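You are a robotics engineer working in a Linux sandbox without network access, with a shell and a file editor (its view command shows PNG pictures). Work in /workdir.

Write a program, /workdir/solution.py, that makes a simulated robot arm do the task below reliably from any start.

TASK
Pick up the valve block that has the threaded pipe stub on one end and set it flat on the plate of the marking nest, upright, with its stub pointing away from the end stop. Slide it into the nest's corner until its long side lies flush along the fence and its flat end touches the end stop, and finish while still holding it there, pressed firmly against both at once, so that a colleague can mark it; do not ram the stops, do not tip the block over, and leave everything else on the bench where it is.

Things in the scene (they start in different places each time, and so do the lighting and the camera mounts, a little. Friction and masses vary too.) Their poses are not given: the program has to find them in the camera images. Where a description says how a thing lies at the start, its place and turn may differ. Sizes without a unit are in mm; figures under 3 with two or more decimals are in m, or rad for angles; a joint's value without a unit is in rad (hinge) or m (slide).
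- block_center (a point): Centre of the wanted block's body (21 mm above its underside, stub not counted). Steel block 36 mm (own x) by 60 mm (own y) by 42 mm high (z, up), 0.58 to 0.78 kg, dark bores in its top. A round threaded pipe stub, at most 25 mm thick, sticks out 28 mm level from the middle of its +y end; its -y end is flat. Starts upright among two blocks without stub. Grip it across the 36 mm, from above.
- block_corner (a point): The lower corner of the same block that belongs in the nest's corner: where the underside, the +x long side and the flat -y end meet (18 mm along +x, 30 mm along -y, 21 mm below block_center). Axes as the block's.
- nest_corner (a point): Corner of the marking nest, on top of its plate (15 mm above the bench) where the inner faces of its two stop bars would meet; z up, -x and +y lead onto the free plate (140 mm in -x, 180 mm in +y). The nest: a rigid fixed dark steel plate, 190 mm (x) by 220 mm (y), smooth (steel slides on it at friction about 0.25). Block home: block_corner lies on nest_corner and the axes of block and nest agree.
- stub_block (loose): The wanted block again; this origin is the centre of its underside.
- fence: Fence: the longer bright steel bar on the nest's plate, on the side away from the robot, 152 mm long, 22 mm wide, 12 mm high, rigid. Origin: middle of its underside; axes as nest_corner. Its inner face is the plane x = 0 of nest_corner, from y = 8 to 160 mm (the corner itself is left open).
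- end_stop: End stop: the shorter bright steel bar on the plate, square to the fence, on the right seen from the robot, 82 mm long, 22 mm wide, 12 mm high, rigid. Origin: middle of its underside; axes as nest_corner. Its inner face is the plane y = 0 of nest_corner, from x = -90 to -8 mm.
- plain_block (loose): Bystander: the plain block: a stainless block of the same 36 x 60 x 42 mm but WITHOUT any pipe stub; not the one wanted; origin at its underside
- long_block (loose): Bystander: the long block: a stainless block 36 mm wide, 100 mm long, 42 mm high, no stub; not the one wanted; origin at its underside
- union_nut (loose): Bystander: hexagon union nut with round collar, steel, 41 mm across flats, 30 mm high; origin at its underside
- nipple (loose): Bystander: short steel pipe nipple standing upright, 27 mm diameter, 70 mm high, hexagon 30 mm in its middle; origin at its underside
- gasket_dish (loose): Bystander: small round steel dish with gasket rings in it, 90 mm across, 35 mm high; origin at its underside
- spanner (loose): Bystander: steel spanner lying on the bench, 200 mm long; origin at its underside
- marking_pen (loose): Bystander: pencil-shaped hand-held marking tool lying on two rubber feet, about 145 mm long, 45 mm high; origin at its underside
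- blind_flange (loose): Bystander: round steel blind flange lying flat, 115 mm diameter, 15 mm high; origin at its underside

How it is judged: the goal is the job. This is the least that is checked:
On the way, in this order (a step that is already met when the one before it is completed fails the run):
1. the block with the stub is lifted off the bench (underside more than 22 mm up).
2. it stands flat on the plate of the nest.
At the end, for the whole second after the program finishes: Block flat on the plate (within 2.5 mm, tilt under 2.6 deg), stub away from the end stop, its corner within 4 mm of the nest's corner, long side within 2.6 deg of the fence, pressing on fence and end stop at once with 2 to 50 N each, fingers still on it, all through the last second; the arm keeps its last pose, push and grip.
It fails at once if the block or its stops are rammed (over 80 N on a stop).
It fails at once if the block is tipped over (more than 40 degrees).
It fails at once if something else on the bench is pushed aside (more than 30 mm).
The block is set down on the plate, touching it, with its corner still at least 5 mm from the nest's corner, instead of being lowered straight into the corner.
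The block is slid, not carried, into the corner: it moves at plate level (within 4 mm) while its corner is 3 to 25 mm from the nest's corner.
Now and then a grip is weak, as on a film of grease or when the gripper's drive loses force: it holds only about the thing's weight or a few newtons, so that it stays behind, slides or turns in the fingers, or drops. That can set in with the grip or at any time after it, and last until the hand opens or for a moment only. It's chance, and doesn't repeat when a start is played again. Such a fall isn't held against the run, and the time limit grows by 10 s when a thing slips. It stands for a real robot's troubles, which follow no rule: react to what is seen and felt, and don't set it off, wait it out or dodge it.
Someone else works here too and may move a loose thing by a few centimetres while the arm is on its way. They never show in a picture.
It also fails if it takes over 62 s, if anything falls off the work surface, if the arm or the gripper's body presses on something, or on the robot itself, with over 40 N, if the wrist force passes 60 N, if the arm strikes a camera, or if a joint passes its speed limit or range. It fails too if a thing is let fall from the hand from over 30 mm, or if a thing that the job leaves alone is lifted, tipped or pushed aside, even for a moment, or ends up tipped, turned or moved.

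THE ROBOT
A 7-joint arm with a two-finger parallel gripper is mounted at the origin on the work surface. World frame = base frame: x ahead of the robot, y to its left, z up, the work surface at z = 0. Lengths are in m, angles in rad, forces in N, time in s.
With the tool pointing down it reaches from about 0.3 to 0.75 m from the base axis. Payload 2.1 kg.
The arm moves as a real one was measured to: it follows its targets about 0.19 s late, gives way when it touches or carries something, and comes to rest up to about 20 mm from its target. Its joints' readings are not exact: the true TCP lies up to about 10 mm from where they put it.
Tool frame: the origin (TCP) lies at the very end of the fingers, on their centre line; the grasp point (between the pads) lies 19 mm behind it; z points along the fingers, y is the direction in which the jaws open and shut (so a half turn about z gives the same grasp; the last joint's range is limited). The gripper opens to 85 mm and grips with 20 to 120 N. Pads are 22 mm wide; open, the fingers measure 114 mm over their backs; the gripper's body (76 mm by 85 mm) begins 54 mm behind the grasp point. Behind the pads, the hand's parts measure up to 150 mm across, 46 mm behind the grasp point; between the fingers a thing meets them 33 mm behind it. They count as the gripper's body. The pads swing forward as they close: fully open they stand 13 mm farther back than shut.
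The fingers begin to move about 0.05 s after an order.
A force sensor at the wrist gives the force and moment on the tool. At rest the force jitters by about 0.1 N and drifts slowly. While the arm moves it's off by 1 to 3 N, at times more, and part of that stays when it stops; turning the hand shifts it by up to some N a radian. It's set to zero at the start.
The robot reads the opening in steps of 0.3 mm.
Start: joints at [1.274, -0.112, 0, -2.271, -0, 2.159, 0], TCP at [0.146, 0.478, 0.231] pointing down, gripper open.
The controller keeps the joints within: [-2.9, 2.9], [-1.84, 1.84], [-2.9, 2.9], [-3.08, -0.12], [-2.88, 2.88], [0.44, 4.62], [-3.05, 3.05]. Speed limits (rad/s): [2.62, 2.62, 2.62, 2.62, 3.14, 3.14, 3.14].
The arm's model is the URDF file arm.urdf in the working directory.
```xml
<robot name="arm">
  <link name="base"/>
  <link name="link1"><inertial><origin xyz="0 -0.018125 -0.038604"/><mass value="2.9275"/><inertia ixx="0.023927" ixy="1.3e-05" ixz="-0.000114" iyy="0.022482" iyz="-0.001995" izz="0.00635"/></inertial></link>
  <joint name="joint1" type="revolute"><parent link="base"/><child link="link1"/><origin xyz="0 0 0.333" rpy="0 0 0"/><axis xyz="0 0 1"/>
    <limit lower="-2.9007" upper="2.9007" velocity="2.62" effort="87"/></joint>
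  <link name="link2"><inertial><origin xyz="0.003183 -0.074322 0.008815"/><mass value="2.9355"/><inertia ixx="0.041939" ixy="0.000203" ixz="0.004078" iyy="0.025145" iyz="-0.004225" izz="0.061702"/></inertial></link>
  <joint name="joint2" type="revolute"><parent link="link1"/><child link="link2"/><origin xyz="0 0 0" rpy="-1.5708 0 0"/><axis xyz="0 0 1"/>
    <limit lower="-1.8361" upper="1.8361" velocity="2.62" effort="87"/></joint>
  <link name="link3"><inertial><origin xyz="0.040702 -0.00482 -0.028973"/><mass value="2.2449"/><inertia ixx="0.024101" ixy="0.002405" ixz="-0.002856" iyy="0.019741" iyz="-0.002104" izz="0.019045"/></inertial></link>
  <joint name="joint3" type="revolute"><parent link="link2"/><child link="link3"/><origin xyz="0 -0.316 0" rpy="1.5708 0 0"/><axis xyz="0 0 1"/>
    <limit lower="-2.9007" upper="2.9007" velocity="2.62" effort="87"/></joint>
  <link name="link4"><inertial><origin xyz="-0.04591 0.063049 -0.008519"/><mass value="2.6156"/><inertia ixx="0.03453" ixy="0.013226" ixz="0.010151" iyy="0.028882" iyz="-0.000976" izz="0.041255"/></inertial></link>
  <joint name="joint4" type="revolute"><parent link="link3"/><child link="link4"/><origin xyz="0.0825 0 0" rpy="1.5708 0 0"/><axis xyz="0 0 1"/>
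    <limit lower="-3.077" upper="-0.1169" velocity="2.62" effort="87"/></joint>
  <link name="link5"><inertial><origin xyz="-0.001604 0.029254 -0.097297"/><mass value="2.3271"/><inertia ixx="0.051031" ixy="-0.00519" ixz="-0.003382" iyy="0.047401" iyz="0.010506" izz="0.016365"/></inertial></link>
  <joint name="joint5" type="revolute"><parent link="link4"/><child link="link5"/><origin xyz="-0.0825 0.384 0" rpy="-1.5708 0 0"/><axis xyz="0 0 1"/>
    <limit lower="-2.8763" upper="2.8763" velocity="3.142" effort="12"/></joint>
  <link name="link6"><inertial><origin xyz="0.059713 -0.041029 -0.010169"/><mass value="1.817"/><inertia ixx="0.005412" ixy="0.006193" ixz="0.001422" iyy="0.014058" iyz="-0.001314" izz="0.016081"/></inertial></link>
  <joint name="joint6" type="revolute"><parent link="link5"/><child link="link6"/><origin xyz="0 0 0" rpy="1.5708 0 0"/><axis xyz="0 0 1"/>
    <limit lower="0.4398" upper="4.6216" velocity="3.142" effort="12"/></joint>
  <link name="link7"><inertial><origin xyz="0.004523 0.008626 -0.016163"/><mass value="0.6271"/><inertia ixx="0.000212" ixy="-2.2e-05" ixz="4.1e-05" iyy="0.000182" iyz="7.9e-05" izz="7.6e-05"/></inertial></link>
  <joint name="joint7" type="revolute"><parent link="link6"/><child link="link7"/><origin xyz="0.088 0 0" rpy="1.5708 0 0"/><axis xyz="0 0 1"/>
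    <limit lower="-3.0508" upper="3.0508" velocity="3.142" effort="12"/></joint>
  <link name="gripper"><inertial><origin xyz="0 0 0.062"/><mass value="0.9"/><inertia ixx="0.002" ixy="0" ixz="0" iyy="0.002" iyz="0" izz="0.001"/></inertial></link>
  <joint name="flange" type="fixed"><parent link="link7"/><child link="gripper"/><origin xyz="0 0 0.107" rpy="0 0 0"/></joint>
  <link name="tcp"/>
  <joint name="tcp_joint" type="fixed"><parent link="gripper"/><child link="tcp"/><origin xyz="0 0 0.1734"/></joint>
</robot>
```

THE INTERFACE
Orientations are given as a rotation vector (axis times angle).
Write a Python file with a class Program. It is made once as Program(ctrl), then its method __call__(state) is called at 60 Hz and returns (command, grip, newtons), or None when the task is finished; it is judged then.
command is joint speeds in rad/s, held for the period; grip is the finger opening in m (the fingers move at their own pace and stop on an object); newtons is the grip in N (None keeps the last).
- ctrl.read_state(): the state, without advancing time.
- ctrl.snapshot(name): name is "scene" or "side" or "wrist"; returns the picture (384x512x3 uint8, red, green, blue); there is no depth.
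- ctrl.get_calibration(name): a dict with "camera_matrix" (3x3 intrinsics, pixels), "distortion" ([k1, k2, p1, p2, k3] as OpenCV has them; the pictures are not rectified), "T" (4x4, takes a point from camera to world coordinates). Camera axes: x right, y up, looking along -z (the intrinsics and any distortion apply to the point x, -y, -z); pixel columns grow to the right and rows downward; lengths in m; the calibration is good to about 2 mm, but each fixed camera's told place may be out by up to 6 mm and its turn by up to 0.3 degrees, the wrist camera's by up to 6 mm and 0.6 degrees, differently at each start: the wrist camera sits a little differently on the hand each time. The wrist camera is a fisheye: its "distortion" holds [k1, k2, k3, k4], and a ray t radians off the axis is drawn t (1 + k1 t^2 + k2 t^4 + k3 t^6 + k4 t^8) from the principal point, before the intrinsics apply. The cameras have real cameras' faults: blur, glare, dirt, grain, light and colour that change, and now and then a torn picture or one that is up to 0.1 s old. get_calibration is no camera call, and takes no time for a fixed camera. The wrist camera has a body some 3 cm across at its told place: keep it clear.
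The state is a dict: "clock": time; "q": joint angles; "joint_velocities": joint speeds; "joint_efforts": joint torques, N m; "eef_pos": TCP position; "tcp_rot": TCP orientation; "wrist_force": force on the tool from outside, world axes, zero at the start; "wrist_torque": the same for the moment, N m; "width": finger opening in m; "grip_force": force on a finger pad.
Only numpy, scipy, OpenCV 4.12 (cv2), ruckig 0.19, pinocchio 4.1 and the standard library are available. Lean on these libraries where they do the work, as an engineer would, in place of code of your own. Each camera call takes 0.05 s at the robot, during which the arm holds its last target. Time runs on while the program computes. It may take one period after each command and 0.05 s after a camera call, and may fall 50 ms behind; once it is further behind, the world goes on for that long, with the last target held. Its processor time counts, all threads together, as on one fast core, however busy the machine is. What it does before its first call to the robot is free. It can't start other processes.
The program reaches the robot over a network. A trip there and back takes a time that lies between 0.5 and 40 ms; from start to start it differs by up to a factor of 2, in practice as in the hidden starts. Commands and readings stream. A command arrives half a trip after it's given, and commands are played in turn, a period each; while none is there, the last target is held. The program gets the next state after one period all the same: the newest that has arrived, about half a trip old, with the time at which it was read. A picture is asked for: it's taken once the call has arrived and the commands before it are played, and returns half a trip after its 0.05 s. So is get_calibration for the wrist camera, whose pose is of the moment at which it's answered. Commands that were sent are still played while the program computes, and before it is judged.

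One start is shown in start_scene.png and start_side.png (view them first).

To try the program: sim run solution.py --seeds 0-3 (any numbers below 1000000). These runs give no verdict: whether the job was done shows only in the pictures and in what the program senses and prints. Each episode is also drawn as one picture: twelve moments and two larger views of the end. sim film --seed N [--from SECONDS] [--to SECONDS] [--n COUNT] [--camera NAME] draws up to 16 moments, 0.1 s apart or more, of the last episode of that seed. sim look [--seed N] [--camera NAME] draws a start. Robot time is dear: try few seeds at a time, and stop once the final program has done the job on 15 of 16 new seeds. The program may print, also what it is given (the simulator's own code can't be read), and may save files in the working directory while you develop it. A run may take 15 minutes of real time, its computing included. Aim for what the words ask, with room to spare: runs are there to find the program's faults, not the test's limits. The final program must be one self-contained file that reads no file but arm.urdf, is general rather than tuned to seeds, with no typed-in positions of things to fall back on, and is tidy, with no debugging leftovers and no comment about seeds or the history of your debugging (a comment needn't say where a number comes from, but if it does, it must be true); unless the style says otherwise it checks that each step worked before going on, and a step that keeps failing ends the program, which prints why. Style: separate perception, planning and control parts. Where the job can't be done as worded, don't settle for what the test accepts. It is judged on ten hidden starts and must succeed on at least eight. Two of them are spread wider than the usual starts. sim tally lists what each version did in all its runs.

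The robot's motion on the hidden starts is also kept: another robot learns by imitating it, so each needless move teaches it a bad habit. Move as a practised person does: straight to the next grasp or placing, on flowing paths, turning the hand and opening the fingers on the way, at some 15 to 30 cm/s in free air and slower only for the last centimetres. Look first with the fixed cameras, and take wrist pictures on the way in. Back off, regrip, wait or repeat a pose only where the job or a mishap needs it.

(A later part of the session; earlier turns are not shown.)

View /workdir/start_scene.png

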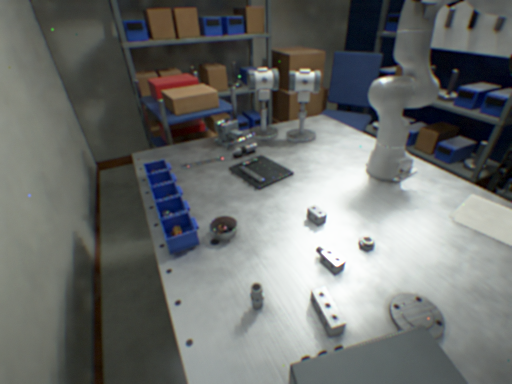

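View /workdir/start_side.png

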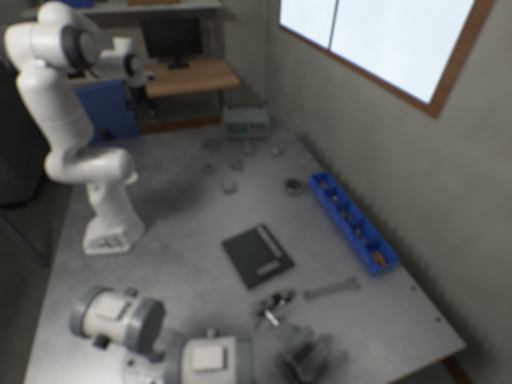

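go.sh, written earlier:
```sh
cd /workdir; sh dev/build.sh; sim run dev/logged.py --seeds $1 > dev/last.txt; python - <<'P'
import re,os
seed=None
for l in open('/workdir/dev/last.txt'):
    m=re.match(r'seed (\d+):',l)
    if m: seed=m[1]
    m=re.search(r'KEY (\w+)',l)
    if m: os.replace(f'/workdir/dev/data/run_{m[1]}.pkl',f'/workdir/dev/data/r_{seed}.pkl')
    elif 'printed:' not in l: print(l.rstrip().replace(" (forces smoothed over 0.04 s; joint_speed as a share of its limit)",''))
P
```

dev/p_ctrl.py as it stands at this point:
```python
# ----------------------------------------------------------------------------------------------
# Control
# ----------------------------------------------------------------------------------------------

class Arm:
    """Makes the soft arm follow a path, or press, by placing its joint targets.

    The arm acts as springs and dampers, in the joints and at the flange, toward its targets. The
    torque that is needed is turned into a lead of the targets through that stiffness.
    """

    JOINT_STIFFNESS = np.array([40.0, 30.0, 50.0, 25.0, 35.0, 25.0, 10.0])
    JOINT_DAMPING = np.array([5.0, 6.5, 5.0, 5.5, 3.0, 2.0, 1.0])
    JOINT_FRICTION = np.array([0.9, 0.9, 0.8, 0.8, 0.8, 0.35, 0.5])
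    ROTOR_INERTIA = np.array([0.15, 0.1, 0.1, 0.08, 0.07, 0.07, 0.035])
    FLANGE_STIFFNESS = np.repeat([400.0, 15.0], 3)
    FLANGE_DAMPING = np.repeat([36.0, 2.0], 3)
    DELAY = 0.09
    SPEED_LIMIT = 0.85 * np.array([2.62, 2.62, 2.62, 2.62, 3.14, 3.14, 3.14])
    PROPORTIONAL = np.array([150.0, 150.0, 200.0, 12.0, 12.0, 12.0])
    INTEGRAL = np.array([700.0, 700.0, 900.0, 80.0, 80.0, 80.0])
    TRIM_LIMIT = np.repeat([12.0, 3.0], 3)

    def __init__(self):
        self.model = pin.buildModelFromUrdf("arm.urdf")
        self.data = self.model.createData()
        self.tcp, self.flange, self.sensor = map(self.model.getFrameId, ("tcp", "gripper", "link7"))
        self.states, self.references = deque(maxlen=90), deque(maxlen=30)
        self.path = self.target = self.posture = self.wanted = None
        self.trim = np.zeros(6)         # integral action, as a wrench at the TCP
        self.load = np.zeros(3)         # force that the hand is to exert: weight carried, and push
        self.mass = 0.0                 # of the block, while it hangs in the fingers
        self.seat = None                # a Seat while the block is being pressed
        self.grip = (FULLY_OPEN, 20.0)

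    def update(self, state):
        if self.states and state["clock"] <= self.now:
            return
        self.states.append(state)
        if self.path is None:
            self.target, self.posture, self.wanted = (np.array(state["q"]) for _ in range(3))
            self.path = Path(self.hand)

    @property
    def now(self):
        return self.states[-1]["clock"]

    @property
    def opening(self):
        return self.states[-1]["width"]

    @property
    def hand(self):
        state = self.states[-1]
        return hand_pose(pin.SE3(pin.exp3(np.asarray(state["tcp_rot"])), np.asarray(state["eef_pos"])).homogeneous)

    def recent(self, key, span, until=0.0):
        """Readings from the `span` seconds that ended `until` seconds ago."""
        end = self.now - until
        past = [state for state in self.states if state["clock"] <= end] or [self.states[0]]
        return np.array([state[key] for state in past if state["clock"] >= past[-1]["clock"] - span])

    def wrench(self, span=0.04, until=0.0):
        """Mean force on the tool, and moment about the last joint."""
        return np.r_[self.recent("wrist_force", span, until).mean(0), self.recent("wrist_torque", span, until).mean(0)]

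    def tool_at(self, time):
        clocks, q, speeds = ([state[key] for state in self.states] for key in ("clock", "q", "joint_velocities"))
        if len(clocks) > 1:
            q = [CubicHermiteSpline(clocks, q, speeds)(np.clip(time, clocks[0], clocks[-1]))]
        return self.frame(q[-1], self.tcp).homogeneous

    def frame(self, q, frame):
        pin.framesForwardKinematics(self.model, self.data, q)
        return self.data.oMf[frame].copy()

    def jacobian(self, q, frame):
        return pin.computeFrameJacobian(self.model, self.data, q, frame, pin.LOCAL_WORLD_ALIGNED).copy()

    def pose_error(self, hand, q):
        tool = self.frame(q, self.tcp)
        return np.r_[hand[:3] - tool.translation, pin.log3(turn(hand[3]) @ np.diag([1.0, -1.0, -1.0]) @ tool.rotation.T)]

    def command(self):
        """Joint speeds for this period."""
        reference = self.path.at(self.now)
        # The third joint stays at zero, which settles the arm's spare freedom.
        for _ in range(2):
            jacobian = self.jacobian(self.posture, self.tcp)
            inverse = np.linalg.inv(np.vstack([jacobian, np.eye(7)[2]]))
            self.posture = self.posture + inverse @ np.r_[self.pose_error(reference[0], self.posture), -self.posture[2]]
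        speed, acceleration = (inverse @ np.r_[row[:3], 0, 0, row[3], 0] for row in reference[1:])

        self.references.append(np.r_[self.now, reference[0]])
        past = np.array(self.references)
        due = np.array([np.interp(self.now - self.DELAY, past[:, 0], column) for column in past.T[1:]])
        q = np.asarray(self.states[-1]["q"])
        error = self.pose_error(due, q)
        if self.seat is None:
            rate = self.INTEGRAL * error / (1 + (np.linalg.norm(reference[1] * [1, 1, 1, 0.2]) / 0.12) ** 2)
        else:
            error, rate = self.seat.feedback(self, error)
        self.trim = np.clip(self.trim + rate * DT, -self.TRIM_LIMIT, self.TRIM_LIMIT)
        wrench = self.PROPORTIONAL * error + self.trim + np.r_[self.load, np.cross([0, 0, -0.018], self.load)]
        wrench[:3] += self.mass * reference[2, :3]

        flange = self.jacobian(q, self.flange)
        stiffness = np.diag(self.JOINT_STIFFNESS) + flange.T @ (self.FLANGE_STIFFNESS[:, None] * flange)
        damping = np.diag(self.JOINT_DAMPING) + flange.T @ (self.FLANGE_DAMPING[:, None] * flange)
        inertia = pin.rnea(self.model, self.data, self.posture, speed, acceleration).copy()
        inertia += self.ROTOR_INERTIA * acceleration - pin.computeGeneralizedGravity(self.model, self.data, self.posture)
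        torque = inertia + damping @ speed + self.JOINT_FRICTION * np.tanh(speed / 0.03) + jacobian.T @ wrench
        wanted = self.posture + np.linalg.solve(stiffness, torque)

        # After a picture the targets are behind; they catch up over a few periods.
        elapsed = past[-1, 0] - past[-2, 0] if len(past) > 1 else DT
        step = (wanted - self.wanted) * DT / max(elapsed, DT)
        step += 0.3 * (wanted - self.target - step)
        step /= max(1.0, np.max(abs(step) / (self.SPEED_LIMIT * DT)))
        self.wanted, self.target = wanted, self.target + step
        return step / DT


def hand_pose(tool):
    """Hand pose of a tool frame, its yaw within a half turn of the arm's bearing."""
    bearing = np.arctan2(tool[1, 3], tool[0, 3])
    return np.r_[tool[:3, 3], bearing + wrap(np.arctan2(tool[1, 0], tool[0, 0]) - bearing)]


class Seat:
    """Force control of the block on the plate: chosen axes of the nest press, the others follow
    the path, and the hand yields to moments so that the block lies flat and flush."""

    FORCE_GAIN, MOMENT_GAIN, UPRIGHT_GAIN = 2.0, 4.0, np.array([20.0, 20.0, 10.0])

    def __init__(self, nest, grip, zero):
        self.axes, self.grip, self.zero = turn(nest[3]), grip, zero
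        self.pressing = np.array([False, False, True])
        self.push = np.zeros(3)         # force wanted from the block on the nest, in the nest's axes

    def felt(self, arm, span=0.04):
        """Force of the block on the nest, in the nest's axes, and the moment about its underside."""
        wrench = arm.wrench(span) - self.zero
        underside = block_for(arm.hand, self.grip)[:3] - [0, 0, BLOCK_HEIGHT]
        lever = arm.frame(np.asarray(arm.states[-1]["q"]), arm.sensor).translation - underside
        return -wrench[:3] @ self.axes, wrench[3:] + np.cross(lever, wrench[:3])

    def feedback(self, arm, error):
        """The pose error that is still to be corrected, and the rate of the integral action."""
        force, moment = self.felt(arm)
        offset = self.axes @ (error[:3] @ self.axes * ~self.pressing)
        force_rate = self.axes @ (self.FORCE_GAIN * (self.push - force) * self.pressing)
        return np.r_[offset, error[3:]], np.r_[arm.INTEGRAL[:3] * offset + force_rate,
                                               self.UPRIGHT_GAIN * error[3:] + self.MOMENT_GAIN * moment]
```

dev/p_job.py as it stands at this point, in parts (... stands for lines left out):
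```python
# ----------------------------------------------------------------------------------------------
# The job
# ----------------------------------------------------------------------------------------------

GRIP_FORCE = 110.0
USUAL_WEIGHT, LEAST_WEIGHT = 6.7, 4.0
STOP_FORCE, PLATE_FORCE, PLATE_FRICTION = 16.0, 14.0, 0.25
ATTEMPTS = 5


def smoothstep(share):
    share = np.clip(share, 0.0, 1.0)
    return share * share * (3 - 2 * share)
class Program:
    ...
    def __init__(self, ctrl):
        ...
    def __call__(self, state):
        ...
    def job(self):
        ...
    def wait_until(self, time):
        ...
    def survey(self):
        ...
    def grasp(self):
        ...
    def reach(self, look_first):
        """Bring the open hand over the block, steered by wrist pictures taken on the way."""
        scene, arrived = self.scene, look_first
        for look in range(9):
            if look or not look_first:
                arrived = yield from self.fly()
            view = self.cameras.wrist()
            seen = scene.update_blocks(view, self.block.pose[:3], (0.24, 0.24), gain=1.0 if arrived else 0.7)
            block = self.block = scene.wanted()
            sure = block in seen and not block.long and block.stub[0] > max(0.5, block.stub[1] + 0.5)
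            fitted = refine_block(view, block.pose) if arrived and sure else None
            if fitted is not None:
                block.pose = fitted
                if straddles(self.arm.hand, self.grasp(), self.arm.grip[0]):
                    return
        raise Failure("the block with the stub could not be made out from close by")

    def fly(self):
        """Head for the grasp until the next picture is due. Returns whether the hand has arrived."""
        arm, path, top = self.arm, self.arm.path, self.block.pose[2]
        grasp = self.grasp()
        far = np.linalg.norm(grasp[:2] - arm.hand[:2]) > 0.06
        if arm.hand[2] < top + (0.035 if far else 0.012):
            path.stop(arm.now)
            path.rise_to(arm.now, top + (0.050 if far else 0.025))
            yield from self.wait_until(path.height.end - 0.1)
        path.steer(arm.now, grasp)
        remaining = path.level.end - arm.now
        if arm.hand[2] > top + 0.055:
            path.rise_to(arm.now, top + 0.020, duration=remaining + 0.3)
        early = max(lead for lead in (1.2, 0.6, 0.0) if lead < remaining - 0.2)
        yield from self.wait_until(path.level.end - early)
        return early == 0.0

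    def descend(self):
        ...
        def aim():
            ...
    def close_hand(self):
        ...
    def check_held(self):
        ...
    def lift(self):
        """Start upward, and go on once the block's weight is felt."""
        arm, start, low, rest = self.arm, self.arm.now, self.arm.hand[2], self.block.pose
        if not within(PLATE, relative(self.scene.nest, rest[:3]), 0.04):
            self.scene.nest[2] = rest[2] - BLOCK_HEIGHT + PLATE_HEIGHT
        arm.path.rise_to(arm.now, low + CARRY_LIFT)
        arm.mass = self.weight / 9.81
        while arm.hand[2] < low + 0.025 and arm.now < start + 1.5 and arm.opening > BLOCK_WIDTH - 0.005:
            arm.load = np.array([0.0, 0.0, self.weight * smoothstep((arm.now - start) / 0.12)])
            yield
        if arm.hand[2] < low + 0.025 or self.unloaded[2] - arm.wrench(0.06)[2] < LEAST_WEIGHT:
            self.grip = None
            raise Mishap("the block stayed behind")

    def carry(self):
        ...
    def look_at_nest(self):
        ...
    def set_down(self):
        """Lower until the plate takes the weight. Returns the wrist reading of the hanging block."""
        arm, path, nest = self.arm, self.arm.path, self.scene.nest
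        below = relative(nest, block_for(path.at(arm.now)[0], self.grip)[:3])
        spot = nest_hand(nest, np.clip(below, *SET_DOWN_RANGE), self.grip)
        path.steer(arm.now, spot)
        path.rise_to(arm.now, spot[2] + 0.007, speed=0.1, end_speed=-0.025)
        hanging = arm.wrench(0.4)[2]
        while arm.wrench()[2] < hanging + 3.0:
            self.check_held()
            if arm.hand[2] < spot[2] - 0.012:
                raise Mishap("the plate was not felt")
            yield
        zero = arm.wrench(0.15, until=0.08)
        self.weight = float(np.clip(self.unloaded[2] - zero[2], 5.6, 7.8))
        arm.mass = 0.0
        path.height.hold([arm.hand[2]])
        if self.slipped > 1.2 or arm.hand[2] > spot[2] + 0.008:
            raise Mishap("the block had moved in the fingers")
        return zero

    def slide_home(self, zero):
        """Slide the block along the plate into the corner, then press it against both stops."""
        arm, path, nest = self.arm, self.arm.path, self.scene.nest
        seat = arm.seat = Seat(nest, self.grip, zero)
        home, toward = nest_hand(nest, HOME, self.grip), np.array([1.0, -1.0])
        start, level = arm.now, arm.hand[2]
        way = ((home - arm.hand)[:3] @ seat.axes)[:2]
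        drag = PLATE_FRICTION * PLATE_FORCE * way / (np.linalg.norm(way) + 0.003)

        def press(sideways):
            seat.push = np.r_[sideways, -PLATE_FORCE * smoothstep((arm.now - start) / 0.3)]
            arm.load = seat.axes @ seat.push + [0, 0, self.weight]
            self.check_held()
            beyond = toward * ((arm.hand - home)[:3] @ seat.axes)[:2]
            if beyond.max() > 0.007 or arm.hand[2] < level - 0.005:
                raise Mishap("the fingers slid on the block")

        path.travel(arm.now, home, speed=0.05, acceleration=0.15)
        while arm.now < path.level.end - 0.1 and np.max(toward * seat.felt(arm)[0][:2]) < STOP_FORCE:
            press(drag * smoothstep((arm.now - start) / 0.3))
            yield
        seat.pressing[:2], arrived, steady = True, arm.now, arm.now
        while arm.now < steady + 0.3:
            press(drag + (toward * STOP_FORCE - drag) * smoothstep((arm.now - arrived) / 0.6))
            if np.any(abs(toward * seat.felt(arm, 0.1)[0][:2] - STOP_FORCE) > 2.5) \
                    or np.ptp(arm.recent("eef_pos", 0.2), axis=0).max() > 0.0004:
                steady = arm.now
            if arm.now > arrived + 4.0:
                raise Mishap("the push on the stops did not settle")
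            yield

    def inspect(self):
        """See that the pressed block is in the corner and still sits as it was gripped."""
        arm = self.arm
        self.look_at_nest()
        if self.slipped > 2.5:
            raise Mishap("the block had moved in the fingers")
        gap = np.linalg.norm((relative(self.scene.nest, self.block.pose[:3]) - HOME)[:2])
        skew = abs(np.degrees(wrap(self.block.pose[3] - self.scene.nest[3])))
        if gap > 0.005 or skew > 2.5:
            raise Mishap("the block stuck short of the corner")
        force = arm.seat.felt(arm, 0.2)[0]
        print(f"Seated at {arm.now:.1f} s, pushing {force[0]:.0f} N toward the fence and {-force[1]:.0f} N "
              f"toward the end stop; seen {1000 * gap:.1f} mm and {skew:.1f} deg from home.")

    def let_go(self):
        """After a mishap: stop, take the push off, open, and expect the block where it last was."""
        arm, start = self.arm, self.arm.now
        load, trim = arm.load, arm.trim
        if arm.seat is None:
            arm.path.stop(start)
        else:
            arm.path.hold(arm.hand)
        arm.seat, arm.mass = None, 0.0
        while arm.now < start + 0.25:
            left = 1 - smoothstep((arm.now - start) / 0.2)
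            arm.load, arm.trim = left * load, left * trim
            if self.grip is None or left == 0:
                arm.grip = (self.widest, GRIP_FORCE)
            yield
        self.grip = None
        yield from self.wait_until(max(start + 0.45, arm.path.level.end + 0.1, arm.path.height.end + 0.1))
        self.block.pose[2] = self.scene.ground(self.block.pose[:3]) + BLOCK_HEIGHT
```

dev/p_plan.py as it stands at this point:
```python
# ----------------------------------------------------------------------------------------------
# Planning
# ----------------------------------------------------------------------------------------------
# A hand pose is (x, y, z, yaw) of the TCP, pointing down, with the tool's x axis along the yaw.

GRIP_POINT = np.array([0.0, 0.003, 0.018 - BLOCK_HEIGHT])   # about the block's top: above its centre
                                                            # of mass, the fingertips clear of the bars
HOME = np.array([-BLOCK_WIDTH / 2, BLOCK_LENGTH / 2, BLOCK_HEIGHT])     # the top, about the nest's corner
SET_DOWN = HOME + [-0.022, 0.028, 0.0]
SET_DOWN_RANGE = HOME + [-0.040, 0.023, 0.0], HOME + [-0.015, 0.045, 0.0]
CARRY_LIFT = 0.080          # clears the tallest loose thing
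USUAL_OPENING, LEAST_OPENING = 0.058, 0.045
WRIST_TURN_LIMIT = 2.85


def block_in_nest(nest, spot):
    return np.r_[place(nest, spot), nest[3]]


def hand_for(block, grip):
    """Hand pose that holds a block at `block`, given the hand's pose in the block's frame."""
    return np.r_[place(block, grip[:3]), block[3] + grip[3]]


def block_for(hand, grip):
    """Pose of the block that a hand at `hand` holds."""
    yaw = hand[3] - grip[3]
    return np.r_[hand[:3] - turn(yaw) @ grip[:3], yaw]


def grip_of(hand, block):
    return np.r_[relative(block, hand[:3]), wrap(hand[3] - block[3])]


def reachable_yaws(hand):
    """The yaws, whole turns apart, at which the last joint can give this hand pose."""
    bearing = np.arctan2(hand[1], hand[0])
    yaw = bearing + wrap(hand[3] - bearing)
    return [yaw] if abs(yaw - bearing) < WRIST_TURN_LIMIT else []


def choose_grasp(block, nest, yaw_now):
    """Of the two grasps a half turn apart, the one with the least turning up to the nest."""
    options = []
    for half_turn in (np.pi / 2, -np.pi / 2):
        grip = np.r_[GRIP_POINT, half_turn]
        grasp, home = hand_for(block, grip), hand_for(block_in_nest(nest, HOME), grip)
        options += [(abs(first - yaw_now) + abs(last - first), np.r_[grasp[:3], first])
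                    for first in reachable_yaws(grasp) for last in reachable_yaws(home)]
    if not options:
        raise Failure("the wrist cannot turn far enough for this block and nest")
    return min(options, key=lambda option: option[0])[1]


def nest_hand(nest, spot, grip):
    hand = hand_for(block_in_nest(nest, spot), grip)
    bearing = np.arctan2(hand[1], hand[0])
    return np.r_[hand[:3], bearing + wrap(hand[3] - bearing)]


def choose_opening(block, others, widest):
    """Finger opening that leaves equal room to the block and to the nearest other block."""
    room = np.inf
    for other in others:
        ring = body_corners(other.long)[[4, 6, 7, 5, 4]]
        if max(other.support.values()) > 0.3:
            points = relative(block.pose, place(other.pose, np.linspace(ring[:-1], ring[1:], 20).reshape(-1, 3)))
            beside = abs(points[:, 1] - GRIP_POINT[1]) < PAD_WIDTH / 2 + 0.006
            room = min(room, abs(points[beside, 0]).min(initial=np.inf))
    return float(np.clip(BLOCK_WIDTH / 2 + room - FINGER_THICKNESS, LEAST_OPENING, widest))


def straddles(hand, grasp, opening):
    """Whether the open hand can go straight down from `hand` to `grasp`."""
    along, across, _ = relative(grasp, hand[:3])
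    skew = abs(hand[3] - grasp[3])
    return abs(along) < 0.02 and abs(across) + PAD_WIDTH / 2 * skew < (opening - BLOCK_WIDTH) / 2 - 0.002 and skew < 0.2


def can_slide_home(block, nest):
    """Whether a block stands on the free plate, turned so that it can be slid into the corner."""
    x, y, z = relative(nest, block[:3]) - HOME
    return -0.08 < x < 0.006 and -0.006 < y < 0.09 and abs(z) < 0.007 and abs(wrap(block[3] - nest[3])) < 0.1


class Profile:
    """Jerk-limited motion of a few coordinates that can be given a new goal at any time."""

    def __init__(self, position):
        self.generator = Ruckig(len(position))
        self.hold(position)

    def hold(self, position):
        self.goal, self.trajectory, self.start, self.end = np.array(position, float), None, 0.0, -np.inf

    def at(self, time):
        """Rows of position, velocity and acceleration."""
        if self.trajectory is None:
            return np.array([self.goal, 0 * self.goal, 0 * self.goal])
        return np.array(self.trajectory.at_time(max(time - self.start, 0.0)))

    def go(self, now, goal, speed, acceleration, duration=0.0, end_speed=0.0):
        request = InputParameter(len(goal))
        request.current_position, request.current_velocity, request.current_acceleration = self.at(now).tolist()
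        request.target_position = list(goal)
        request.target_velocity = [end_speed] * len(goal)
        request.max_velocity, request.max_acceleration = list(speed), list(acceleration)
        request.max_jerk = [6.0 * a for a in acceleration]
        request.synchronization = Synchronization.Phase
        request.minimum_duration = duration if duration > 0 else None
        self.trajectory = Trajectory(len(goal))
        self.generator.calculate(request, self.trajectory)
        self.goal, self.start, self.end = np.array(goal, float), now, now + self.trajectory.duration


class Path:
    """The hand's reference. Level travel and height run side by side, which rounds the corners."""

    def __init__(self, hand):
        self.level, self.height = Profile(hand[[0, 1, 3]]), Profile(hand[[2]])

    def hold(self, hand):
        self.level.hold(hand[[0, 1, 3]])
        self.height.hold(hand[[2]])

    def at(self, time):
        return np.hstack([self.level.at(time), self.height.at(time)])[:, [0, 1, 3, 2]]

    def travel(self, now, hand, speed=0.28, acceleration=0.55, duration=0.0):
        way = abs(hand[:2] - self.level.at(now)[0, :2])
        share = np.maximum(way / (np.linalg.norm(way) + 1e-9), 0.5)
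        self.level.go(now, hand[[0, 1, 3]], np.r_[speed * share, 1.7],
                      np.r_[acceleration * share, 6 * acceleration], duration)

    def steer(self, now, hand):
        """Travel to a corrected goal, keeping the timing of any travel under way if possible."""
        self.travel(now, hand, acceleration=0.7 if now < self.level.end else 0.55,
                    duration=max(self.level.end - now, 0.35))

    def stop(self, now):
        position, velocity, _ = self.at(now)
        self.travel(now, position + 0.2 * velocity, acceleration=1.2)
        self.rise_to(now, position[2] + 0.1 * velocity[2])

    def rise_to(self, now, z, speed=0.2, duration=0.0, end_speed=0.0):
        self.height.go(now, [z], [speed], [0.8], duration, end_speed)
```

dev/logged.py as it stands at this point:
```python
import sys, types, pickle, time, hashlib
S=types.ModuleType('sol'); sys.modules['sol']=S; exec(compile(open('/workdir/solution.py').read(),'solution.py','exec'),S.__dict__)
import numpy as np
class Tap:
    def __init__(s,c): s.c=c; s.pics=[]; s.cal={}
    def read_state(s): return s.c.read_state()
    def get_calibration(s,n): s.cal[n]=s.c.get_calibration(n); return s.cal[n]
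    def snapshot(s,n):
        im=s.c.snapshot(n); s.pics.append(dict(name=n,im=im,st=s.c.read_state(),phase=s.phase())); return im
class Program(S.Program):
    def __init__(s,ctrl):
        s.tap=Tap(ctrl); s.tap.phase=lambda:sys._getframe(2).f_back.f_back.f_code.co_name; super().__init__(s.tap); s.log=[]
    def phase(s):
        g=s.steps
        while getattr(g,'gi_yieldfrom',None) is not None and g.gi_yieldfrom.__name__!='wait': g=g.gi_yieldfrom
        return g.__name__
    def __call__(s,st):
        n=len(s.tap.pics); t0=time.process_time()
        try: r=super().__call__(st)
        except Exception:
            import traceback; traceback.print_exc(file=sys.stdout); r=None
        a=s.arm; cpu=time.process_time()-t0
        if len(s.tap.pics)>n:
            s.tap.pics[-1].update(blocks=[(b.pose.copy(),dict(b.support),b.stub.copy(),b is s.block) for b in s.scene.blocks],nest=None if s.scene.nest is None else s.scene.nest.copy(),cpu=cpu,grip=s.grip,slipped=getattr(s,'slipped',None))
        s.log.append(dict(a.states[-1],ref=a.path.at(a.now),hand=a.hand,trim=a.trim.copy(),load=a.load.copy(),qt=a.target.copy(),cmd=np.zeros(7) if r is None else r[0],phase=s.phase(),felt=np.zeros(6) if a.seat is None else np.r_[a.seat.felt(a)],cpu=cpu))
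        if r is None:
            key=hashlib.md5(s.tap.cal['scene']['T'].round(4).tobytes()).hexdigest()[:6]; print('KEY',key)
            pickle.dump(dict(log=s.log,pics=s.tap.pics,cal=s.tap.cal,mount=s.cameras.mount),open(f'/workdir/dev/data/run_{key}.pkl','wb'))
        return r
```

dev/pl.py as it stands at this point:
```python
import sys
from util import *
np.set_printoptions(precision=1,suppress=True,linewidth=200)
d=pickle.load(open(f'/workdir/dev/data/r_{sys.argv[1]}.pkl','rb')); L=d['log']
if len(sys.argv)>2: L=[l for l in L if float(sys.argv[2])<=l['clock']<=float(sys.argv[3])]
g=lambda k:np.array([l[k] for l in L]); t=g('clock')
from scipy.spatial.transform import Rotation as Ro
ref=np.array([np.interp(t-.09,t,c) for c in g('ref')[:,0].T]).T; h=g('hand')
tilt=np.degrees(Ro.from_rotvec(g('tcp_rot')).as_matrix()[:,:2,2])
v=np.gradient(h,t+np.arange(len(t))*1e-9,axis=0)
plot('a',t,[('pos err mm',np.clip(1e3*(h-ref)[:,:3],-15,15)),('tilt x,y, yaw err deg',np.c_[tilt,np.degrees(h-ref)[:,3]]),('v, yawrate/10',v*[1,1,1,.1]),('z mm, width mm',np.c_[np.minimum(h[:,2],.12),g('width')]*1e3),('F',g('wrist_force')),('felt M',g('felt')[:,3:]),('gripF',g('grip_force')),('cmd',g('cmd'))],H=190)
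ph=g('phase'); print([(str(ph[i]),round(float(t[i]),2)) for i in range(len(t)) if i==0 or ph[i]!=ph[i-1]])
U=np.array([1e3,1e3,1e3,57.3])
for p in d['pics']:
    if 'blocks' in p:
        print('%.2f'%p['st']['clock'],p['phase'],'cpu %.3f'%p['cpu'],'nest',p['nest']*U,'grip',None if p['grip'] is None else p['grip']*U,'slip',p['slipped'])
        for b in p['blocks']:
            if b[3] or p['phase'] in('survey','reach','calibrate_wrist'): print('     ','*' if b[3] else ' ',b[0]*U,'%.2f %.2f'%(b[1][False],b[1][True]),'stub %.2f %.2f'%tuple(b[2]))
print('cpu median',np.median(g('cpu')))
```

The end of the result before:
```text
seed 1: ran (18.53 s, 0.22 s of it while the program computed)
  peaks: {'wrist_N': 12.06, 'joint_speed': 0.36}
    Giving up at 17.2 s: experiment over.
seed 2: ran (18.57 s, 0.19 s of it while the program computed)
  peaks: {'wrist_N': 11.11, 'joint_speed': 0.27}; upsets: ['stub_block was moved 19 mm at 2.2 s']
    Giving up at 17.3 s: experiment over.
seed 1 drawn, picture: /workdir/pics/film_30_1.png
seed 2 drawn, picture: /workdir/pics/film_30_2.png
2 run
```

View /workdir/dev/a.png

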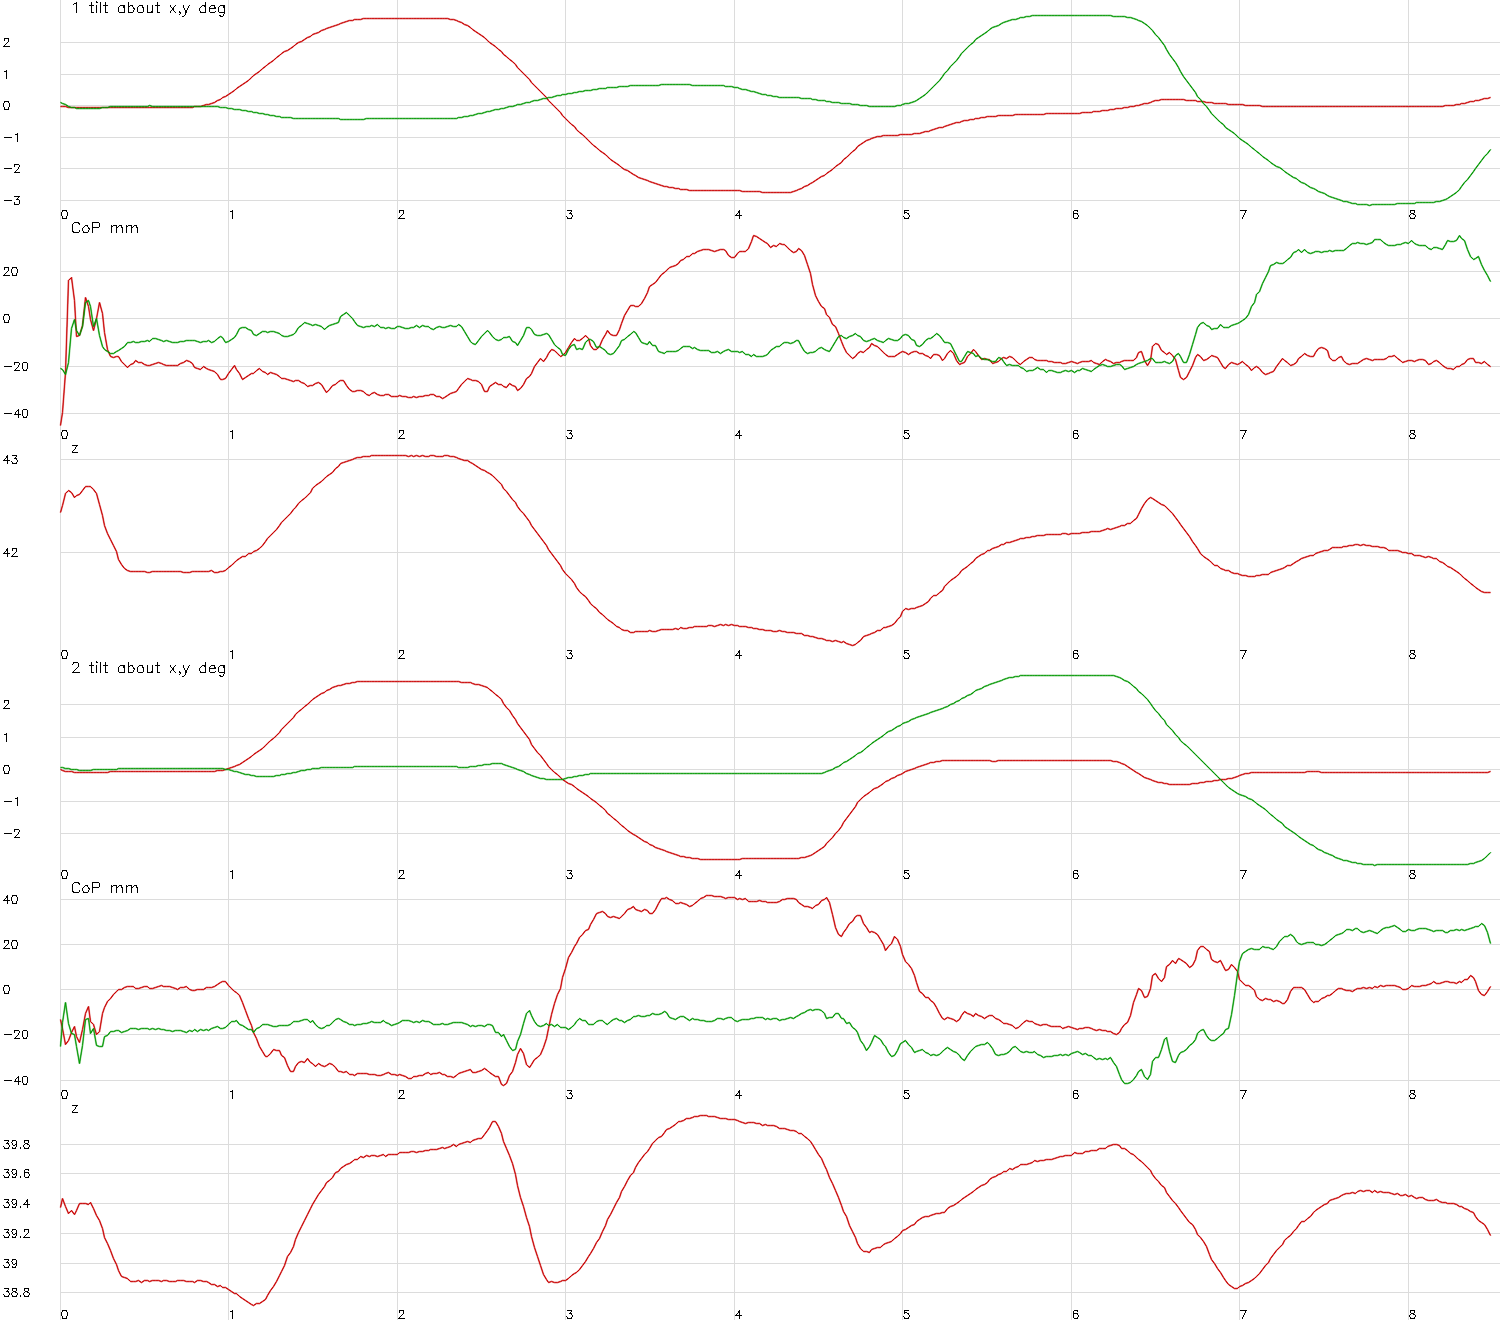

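```bash
cd /workdir/dev; cat > ed.py <<'E'
def sub(f,*pairs):
    s=open(f).read()
    for a,b in pairs:
        assert a in s,(f,a); s=s.replace(a,b)
    open(f,'w').write(s)
def cut(f,a,b,new):
    s=open(f).read(); i=s.index(a); j=len(s) if b is None else s.index(b,i); open(f,'w').write(s[:i]+new+s[j:])
E
python - <<'E'
from ed import *
cut('p_ctrl.py','    def pose_error(','def hand_pose(','''    def pose_error(self, hand, lean, q):
        """From the tool's pose at `q` to a hand pose that leans by a small rotation vector."""
        tool = self.frame(q, self.tcp)
        rotation = pin.exp3(lean) @ turn(hand[3]) @ np.diag([1.0, -1.0, -1.0])
        return np.r_[hand[:3] - tool.translation, pin.log3(rotation @ tool.rotation.T)]

    def command(self):
        """Joint speeds for this period."""
        hand, velocity, acceleration = self.path.at(self.now)
        leaning = np.zeros(3) if self.seat is None else self.seat.leaning(self)
        self.lean = np.clip(self.lean + leaning * DT, -self.LEAN_LIMIT, self.LEAN_LIMIT)
        self.references.append(np.r_[self.now, hand, self.lean])
        wrench = self.feedback(velocity)
        wrench += np.r_[self.load + self.mass * acceleration[:3], np.cross(self.LOAD_POINT, self.load)]

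        # The third joint stays at zero, which settles the arm's spare freedom.
        for _ in range(2):
            jacobian = self.jacobian(self.posture, self.tcp)
            inverse = np.linalg.inv(np.vstack([jacobian, np.eye(7)[2]]))
            error = np.r_[self.pose_error(hand, self.lean, self.posture), -self.posture[2]]
            self.posture = self.posture + inverse @ error
        joint_speed = inverse @ np.r_[velocity[:3], leaning + [0, 0, velocity[3]], 0]
        joint_acceleration = inverse @ np.r_[acceleration[:3], 0, 0, acceleration[3], 0]
        return self.step_toward(self.targets_for(joint_speed, joint_acceleration, jacobian.T @ wrench))

    def feedback(self, velocity):
        """Wrench at the TCP that corrects the arm's error against the reference that is due now."""
        past = np.array(self.references)
        due = np.array([np.interp(self.now - self.DELAY, past[:, 0], column) for column in past.T[1:]])
        error = self.pose_error(due[:4], due[4:], self.q)
        force_rate = np.zeros(3)
        if self.seat is not None:
            error[:3], force_rate = self.seat.share(self, error[:3])
        # At speed the error is mostly a matter of timing, which is not worth integrating.
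        calm = 1 / (1 + (np.linalg.norm(velocity * [1, 1, 1, 0.2]) / 0.12) ** 2)
        rate = calm * self.INTEGRAL * error + np.r_[force_rate, 0, 0, 0]
        self.trim = np.clip(self.trim + rate * DT, -self.TRIM_LIMIT, self.TRIM_LIMIT)
        return self.PROPORTIONAL * error + self.trim

    def targets_for(self, speed, acceleration, extra_torque):
        """Joint targets at which the arm's springs give the torque that this motion takes."""
        flange = self.jacobian(self.q, self.flange)
        stiffness = np.diag(self.JOINT_STIFFNESS) + flange.T @ (self.FLANGE_STIFFNESS[:, None] * flange)
        damping = np.diag(self.JOINT_DAMPING) + flange.T @ (self.FLANGE_DAMPING[:, None] * flange)
        torque = extra_torque + pin.rnea(self.model, self.data, self.posture, speed, acceleration)
        torque -= pin.computeGeneralizedGravity(self.model, self.data, self.posture)
        torque += self.ROTOR_INERTIA * acceleration + damping @ speed + self.JOINT_FRICTION * np.tanh(speed / 0.03)
        return self.posture + np.linalg.solve(stiffness, torque)

    def step_toward(self, wanted):
        """Joint speeds toward the wanted targets. What a picture held up is made good gradually."""
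        elapsed = self.now - self.references[-2][0] if len(self.references) > 1 else DT
        step = (wanted - self.wanted) * DT / max(elapsed, DT)
        step += 0.3 * (wanted - self.target - step)
        step /= max(1.0, np.max(abs(step) / (self.SPEED_LIMIT * DT)))
        self.wanted, self.target = wanted, self.target + step
        return step / DT


''')
cut('p_ctrl.py','class Seat:',None,'''class Seat:
    """Force control of the block on the plate. Along chosen axes of the nest it presses, along the
    others it follows the path, and the hand leans until the block lies flat and flush."""

    FORCE_GAIN, FORCE_LAG, LEAN_GAIN, LEAN_SPEED = 2.0, 0.22, 0.16, 0.06

    def __init__(self, nest, grip, zero):
        self.axes, self.grip, self.zero = turn(nest[3]), grip, zero
        self.pressing = np.array([False, False, True])
        self.push = np.zeros(3)         # force wanted from the block on the nest, in the nest's axes
        self.expected = np.zeros(3)     # the same, as late as the arm delivers it

    def felt(self, arm, span=0.04):
        """Force of the block on the nest, in the nest's axes, and moment of the nest on the block."""
        wrench = arm.wrench(span) - self.zero
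        base = block_for(arm.hand, self.grip)[:3] - [0, 0, BLOCK_HEIGHT - BAR_HEIGHT / 3]
        lever = arm.frame(arm.q, arm.sensor).translation - base
        return -wrench[:3] @ self.axes, wrench[3:] + np.cross(lever, wrench[:3])

    def leaning(self, arm):
        """Angular velocity that yields to moments which a flat and flush block would not feel."""
        force, moment = self.felt(arm, 0.06)
        tolerated = 0.04 + 0.008 * np.linalg.norm(force[:2])
        excess = moment @ self.axes - np.clip(moment @ self.axes, -tolerated, tolerated)
        return self.axes @ np.clip(self.LEAN_GAIN * excess, -self.LEAN_SPEED, self.LEAN_SPEED)

    def share(self, arm, offset):
        """The position error left to the path's axes, and the force correction for the others."""
        self.expected += (self.push - self.expected) * DT / self.FORCE_LAG
        shortfall = (self.expected - self.felt(arm)[0]) * self.pressing
        return self.axes @ (offset @ self.axes * ~self.pressing), self.axes @ (self.FORCE_GAIN * shortfall)
''')
sub('p_ctrl.py',("    TRIM_LIMIT = np.repeat([12.0, 3.0], 3)\n","    TRIM_LIMIT = np.repeat([12.0, 3.0], 3)\n    LEAN_LIMIT = np.radians(4.0)\n    LOAD_POINT = np.array([0.0, 0.0, -0.012])       # where the nest meets the block, from the TCP\n"),
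("        self.load = np.zeros(3) ","        self.lean = np.zeros(3)         # small rotation of the hand away from the path's\n        self.load = np.zeros(3) "),
('''    @property
    def opening(''','''    @property
    def q(self):
        return np.asarray(self.states[-1]["q"])

    @property
    def opening('''))
cut('p_job.py','    def slide_home(','    def inspect(','''    def slide_home(self, zero):
        """Slide the block to the fence, along it to the end stop, and press it against both."""
        arm, path, nest = self.arm, self.arm.path, self.scene.nest
        seat = arm.seat = Seat(nest, self.grip, zero)
        start, level, toward = arm.now, arm.hand[2], np.array([1.0, -1.0])
        home = nest_hand(nest, HOME, self.grip)

        def to_go():
            return toward * ((home - arm.hand)[:3] @ seat.axes)[:2]

        def ramp(since, duration):
            return smoothstep((arm.now - since) / duration)

        def press(on_stops):
            seat.push = np.r_[toward * on_stops, -PLATE_FORCE * ramp(start, 0.25)]
            arm.load = seat.axes @ seat.push + [0, 0, self.weight]
            self.check_held()
            if to_go().min() < -0.010 or arm.hand[2] < level - 0.005:
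                raise Mishap("the fingers slid on the block")

        along_fence = np.clip(0.35 * to_go()[1], 0.0, 0.012)
        way = to_go() - [0, along_fence]
        drag = PLATE_FRICTION * PLATE_FORCE * way / (np.linalg.norm(way) + 0.003)
        path.travel(arm.now, nest_hand(nest, HOME + [0, along_fence, 0], self.grip), 0.05, 0.15)
        while arm.now < max(path.level.end - 0.3, start + 0.2):
            press(drag * ramp(start, 0.3))
            yield

        # The push on the fence stays light until the end stop is reached, or friction could hold it.
        light = np.array([FENCE_TOUCH, PLATE_FRICTION * (PLATE_FORCE + FENCE_TOUCH)])
        seat.pressing[0], touched = True, arm.now
        path.travel(arm.now, home, 0.03, 0.15)
        while arm.now < max(path.level.end - 0.1, touched + 0.25):
            press(drag + (light - drag) * ramp(touched, 0.25))
            yield

        seat.pressing[1], arrived, steady = True, arm.now, arm.now
        while arm.now < steady + 0.25:
            press(light + (STOP_FORCE - light) * [ramp(arrived + 0.3, 0.4), ramp(arrived, 0.4)])
            excess = toward * seat.felt(arm, 0.1)[0][:2] - STOP_FORCE
            if excess.min() < -3.0 or excess.max() > 7.0 or np.ptp(arm.recent("eef_pos", 0.15), axis=0).max() > 0.0004:
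                steady = arm.now
            if arm.now > arrived + 4.0:
                raise Mishap("the push on the stops did not settle")
            yield

''')
sub('p_job.py',("STOP_FORCE, PLATE_FORCE, PLATE_FRICTION = 16.0, 14.0, 0.25","STOP_FORCE, FENCE_TOUCH, PLATE_FORCE = 16.0, 7.0, 14.0\nPLATE_FRICTION = 0.25"),
("gap > 0.005","gap > 0.007"),("path.height.hold([arm.hand[2]])","path.rise_to(arm.now, arm.hand[2])"),
('''        load, trim = arm.load, arm.trim
        if arm.seat is None:
            arm.path.stop(start)
        else:
            arm.path.hold(arm.hand)
''','''        load, trim, lean = arm.load, arm.trim, arm.lean
        arm.path.stop(start)
'''),("arm.load, arm.trim = left * load, left * trim","arm.load, arm.trim, arm.lean = left * load, left * trim, left * lean"),
("low + 0.025","low + 0.012"),("arm.wrench(0.06)[2] < LEAST","arm.wrench(0.08)[2] < LEAST"),
("arrived = yield from self.fly()","arrived = yield from self.fly(in_sight=self.block in seen)"),
("scene, arrived = self.scene, look_first","scene, arrived, seen = self.scene, look_first, [self.block]"),("for look in range(9):","for look in range(12):"),
("def fly(self):","def fly(self, in_sight):"),
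("early = max(lead for lead in (1.2, 0.6, 0.0) if lead < remaining - 0.2)","leads = (1.2, 0.6) if in_sight else (1.2, 0.6, 0.35)\n        early = max((lead for lead in leads if lead < remaining - 0.1), default=0.0)"))
sub('p_plan.py',("0.018 - BLOCK_HEIGHT","0.019 - BLOCK_HEIGHT"),('''    def hold(self, hand):
        self.level.hold(hand[[0, 1, 3]])
        self.height.hold(hand[[2]])

''',''),('''        self.hold(position)

    def hold(self, position):
''',''))
sub('logged.py',("trim=a.trim.copy(),","trim=a.trim.copy(),lean=a.lean.copy(),"),("!='wait'","!='wait_until'"))
sub('pl.py',("np.c_[tilt,np.degrees(h-ref)[:,3]]","np.c_[tilt[:,1],-tilt[:,0],np.degrees(h-ref)[:,3],np.degrees(g('lean'))]"),("('gripF',g('grip_force'))","('felt F',g('felt')[:,:3]),('gripF',g('grip_force'))"),("H=190","H=170"))
E
sh go.sh 1,5,6,7 2>&1 | tail -30;  python pl.py 1 7 13 | head -1
```

View /workdir/dev/a.png

```text
seed 1: ran (12.46 s, 0.28 s of it while the program computed)
  peaks: {'wrist_N': 22.46, 'joint_speed': 0.36}
    Seated at 11.1 s, pushing 15 N toward the fence and 16 N toward the end stop; seen 2.5 mm and 0.3 deg from home.
seed 5: ran (11.85 s, 0.46 s of it while the program computed)
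  peaks: {'wrist_N': 23.34, 'joint_speed': 0.34}
    Seated at 10.5 s, pushing 15 N toward the fence and 16 N toward the end stop; seen 3.5 mm and 0.1 deg from home.
seed 6: ran (12.91 s, 0.24 s of it while the program computed)
  peaks: {'wrist_N': 23.24, 'joint_speed': 0.42}
    At 7.7 s the block had moved in the fingers.
    Seated at 11.6 s, pushing 15 N toward the fence and 16 N toward the end stop; seen 3.8 mm and 0.3 deg from home.
seed 7: ran (14.22 s, 0.37 s of it while the program computed)
  peaks: {'wrist_N': 1.5, 'joint_speed': 0.32}
    At 6.9 s the block was no longer where it had been seen.
    Giving up at 12.8 s: the block with the stub could not be made out from close by.
seed 1 drawn, picture: /workdir/pics/film_34_1.png
seed 5 drawn, picture: /workdir/pics/film_34_5.png
seed 6 drawn, picture: /workdir/pics/film_34_6.png
seed 7 drawn, picture: /workdir/pics/film_34_7.png
4 run
[('carry', 7.01), ('set_down', 7.89), ('slide_home', 8.53), ('job', 11.11)]
```

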